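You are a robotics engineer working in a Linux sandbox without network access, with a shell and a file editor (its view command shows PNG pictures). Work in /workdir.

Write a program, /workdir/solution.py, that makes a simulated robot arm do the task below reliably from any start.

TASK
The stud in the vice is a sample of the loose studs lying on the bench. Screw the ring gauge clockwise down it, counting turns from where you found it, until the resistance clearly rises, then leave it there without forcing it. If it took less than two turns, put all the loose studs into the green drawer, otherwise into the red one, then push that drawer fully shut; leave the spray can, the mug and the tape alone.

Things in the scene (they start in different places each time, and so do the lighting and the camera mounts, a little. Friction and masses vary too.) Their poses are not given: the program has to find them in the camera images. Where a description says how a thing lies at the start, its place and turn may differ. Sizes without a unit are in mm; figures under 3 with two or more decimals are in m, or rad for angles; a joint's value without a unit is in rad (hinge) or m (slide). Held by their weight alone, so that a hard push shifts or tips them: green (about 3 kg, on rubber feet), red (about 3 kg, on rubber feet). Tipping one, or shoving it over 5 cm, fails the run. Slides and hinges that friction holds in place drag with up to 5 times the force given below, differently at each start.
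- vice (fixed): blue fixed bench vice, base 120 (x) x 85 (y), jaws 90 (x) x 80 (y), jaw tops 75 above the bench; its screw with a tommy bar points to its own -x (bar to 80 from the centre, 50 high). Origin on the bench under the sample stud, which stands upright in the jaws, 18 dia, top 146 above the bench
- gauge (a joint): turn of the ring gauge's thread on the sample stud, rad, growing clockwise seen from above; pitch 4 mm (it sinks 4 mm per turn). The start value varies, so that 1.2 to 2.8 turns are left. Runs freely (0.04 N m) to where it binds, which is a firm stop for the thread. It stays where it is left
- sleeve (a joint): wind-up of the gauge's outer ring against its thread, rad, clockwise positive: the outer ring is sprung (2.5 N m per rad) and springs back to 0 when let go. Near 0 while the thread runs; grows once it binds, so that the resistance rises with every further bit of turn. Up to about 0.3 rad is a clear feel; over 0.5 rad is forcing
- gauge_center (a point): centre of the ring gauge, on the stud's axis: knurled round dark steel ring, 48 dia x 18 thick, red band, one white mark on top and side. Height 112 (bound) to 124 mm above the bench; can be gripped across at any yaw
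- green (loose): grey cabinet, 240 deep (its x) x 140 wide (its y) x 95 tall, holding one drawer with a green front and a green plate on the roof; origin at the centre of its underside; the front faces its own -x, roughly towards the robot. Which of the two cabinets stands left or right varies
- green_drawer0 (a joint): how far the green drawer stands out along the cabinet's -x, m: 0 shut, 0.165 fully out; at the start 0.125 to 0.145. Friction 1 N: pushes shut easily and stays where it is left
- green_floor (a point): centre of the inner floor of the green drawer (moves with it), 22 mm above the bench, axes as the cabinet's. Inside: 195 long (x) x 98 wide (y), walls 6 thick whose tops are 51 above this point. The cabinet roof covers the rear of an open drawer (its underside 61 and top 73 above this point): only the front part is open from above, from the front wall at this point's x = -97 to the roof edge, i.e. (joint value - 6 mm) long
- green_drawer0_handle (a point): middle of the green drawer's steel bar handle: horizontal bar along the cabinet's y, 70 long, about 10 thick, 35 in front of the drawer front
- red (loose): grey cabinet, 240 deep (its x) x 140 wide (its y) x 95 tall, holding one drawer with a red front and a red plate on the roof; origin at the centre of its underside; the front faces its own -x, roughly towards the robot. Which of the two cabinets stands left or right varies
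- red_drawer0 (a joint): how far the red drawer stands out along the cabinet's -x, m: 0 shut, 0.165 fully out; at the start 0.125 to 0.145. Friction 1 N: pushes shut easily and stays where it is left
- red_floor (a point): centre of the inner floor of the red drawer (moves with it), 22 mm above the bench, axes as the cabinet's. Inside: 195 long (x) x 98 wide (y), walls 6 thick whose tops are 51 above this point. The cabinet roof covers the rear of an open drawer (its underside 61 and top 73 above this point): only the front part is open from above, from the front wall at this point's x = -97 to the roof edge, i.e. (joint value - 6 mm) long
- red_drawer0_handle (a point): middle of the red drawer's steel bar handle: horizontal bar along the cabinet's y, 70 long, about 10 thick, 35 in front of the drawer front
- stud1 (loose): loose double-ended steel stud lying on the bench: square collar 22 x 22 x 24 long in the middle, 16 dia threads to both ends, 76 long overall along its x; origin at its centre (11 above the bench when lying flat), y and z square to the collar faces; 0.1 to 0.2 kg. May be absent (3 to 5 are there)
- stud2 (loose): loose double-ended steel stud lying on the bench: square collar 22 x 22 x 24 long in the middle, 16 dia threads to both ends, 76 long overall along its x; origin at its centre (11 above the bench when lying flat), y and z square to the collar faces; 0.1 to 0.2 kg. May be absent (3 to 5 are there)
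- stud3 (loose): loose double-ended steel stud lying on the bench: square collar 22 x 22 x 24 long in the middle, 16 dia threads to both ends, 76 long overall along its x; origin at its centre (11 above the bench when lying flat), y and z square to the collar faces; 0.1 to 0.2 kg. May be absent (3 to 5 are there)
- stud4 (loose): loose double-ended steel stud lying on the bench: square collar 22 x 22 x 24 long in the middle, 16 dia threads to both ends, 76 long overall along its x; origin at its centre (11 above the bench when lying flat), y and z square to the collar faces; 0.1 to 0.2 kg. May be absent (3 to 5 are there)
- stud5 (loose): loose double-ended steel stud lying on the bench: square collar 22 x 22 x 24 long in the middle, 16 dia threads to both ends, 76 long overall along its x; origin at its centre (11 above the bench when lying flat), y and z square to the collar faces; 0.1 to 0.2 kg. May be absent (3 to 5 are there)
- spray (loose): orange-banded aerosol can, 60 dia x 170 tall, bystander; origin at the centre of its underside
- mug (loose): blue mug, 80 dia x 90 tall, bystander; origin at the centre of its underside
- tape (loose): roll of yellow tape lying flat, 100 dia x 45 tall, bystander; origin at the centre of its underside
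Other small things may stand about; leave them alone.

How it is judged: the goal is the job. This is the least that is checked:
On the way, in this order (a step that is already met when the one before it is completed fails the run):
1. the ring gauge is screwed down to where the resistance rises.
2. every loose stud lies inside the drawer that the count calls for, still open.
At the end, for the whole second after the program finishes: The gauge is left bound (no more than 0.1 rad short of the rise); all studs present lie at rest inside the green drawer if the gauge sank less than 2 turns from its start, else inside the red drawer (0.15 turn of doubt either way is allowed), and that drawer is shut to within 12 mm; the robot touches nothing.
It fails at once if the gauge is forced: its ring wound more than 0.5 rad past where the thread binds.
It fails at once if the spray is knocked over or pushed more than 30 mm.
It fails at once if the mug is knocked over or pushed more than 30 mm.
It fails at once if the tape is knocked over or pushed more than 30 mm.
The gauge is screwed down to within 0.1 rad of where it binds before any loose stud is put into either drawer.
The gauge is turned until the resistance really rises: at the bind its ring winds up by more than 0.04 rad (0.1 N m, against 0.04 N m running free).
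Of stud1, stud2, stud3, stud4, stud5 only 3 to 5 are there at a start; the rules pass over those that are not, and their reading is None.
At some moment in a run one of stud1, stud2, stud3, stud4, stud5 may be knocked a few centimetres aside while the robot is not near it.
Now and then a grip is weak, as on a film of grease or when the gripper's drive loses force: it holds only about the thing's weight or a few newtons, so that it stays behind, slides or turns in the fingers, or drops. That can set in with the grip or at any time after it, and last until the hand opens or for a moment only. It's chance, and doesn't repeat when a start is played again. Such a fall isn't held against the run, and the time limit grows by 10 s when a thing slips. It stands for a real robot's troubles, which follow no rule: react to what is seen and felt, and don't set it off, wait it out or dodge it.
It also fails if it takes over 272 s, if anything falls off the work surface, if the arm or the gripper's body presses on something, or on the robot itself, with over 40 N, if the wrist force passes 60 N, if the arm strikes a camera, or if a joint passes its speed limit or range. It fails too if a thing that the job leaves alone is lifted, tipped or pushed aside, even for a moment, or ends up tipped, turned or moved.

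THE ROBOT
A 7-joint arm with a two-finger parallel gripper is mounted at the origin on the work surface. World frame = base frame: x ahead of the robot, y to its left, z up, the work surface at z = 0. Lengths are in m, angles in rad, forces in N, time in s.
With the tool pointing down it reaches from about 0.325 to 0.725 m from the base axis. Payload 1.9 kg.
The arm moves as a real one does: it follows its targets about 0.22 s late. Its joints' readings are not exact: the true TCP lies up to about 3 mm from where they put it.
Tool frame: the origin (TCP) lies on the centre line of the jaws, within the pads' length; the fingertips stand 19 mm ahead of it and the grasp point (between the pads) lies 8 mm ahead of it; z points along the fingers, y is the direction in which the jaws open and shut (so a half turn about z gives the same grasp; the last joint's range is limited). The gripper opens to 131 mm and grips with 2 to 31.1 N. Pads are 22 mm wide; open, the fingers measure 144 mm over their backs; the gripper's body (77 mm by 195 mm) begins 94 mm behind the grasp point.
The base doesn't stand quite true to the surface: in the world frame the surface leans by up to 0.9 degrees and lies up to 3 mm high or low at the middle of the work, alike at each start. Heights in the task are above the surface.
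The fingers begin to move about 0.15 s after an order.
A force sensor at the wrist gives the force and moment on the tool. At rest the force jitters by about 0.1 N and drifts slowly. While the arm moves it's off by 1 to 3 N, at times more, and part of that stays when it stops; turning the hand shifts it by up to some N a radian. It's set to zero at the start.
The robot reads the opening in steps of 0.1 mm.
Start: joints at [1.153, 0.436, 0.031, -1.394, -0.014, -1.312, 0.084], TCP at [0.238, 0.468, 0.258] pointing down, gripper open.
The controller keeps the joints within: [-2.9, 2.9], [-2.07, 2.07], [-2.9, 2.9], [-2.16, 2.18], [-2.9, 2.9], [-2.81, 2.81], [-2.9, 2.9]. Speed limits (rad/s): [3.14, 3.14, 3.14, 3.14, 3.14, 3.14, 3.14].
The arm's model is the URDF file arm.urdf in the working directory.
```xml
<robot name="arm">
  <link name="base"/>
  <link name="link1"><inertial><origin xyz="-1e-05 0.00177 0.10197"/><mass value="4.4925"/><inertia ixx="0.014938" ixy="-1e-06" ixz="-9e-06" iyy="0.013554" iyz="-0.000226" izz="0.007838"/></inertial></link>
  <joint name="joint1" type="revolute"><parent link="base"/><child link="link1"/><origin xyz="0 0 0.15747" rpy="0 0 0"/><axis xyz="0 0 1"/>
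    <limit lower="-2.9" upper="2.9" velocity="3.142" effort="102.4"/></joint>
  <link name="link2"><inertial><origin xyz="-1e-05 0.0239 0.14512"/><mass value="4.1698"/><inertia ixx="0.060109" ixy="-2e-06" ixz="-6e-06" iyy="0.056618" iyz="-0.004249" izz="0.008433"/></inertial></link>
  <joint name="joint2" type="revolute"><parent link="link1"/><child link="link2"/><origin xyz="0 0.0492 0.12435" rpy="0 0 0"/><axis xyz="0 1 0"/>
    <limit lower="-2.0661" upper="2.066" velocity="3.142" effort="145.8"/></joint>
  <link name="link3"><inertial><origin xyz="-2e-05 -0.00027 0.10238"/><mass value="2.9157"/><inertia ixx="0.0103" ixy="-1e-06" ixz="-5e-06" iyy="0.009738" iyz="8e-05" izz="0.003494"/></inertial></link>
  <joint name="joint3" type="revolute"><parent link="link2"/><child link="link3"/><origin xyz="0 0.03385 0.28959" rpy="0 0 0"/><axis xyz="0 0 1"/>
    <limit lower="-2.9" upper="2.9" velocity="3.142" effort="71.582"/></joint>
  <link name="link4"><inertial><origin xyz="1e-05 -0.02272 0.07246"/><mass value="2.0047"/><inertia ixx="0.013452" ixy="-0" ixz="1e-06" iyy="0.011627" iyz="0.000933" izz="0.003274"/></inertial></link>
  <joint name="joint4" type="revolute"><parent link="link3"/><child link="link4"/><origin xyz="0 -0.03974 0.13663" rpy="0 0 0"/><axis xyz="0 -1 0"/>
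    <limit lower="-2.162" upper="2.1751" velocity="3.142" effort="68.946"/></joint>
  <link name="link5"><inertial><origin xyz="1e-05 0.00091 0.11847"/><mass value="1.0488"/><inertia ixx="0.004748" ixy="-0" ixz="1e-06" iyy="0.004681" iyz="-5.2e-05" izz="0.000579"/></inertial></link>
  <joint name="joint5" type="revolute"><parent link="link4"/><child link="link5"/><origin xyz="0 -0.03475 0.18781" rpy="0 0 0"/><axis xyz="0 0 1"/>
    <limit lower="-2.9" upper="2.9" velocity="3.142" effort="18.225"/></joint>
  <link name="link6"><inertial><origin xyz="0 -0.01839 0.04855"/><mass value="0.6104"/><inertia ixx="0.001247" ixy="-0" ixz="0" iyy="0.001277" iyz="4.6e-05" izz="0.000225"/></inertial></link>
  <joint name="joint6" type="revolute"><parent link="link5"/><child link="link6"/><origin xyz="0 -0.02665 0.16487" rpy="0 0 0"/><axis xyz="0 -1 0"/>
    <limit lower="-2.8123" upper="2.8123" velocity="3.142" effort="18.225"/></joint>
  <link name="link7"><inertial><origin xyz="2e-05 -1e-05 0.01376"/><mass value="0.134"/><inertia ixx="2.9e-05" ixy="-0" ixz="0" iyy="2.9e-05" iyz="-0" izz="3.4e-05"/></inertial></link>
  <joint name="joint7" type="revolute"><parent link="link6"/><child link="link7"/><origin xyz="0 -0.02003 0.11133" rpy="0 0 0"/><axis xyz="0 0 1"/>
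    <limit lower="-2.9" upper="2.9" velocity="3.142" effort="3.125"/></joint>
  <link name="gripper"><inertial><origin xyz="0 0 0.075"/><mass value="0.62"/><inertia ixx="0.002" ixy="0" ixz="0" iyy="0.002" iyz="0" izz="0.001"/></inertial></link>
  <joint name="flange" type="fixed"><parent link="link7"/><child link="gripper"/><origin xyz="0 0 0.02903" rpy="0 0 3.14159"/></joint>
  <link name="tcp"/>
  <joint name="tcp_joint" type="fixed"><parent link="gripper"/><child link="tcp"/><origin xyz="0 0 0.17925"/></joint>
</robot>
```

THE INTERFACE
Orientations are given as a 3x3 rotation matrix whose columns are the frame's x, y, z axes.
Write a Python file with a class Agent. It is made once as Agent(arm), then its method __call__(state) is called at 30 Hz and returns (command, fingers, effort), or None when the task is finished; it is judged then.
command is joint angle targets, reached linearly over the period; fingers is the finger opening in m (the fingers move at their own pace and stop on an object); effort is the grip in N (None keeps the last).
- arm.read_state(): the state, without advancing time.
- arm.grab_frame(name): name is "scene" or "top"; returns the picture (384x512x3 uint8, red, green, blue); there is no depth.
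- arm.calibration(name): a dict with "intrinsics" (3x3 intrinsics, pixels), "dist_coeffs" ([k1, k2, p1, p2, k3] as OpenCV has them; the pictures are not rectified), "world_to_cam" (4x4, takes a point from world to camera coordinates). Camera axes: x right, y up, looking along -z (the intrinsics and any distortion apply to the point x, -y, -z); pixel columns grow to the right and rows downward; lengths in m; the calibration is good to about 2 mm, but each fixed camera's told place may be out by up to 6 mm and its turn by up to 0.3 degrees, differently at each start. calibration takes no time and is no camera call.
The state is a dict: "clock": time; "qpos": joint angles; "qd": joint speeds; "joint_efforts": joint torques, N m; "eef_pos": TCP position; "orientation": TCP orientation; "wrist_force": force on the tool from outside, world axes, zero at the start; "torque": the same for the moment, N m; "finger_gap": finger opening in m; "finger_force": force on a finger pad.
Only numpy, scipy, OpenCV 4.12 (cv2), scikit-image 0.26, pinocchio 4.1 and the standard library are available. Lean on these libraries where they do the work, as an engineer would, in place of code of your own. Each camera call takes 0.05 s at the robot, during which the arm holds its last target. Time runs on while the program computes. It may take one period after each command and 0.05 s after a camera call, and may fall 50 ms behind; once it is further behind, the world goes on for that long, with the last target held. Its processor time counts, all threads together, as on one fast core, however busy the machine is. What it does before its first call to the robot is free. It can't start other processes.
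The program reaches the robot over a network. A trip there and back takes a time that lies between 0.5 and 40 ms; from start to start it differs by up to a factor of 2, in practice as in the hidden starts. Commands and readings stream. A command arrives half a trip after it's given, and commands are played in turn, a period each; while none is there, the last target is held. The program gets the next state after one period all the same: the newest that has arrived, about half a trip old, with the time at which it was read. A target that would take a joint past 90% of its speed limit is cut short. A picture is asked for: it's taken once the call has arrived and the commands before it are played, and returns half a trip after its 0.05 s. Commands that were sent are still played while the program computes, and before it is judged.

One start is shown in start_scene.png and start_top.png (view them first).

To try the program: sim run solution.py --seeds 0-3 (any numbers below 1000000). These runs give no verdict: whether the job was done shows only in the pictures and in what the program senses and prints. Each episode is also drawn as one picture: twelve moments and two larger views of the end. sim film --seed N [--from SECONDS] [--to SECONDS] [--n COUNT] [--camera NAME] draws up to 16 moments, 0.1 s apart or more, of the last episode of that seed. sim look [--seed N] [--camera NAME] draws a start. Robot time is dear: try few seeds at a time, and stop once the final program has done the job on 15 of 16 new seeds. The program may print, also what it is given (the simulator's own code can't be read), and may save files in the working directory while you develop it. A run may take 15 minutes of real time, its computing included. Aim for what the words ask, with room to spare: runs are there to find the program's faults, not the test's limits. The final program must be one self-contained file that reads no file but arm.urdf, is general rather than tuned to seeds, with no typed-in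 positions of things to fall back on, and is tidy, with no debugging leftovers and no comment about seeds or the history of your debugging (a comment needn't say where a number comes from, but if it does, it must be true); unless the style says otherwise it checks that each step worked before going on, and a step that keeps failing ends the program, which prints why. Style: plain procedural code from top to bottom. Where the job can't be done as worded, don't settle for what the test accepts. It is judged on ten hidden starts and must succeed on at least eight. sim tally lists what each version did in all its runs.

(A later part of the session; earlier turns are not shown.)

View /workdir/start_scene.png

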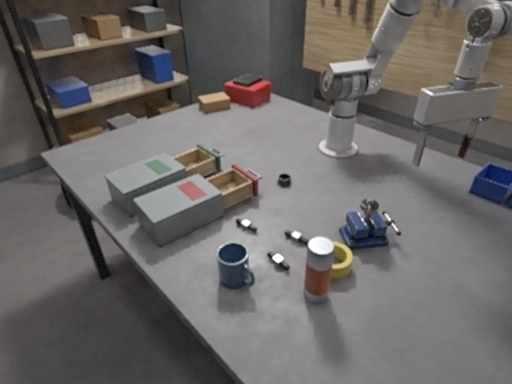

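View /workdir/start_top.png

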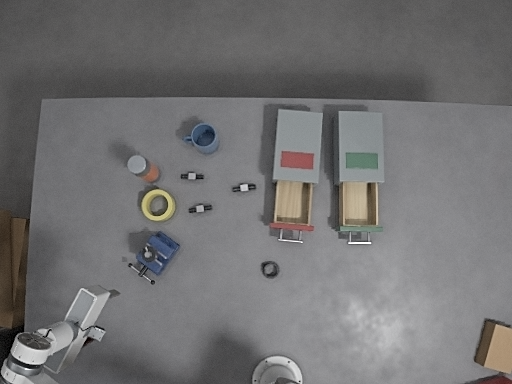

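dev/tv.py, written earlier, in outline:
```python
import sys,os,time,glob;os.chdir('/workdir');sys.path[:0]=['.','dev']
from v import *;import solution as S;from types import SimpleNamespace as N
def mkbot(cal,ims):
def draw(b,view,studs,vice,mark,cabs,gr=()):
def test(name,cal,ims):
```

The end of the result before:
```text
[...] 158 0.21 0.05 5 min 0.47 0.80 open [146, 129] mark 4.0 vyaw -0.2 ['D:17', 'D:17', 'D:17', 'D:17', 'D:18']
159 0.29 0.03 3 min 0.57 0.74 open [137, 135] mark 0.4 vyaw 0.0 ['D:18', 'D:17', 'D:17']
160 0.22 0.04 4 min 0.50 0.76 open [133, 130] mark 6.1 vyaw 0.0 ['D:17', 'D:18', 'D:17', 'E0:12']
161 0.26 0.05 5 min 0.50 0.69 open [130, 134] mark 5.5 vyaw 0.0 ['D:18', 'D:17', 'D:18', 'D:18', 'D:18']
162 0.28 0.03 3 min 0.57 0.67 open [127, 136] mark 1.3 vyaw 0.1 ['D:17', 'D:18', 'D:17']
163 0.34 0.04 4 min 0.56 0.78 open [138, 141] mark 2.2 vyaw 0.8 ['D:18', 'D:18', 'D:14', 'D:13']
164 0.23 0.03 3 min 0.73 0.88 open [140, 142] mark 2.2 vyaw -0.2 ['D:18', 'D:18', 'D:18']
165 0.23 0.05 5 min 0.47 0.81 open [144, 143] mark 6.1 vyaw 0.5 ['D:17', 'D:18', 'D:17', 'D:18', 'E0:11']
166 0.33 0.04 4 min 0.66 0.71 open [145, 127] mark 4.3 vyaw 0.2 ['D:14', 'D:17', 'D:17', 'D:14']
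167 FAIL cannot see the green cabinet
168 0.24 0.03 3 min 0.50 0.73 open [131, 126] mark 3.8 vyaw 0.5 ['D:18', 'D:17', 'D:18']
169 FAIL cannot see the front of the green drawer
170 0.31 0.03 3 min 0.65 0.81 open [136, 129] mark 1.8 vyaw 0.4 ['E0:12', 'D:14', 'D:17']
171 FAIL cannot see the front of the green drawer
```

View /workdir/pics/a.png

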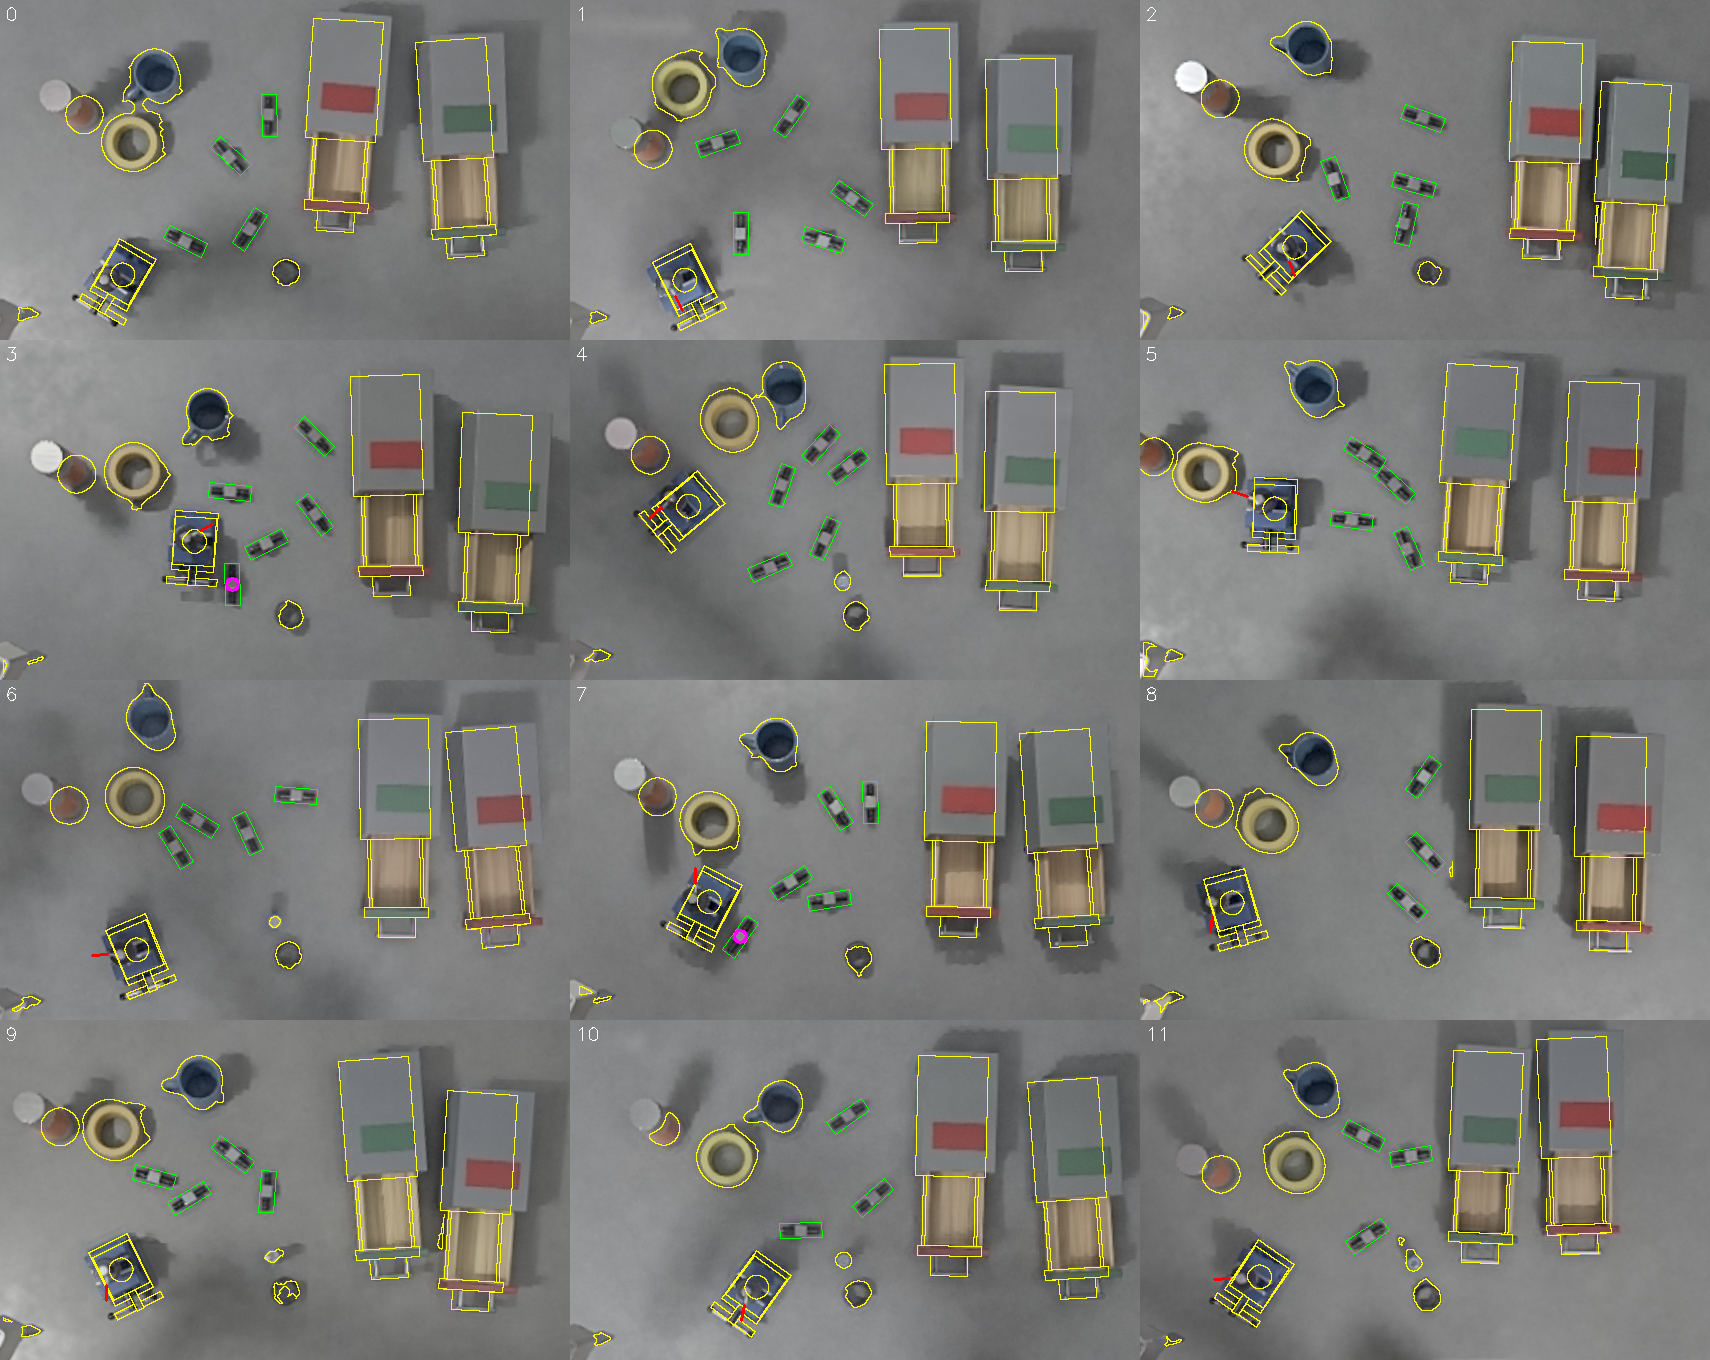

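```bash
cd /workdir; cat > dev/t3.py <<'E'
from tv import *
cal=load(5)['cal']['top'];L=[int(a) for a in sys.argv[1:]]
sheet('a',[test(s,cal,[cv2.imread(f'data/look/t{s}.png')[:,:,::-1]]) for s in L])
E
python3 dev/t3.py 102 106 118 124 143 147 149 151 154 156 167 169 171 110 117 122 131 100 >/dev/null
```

View /workdir/pics/a.png

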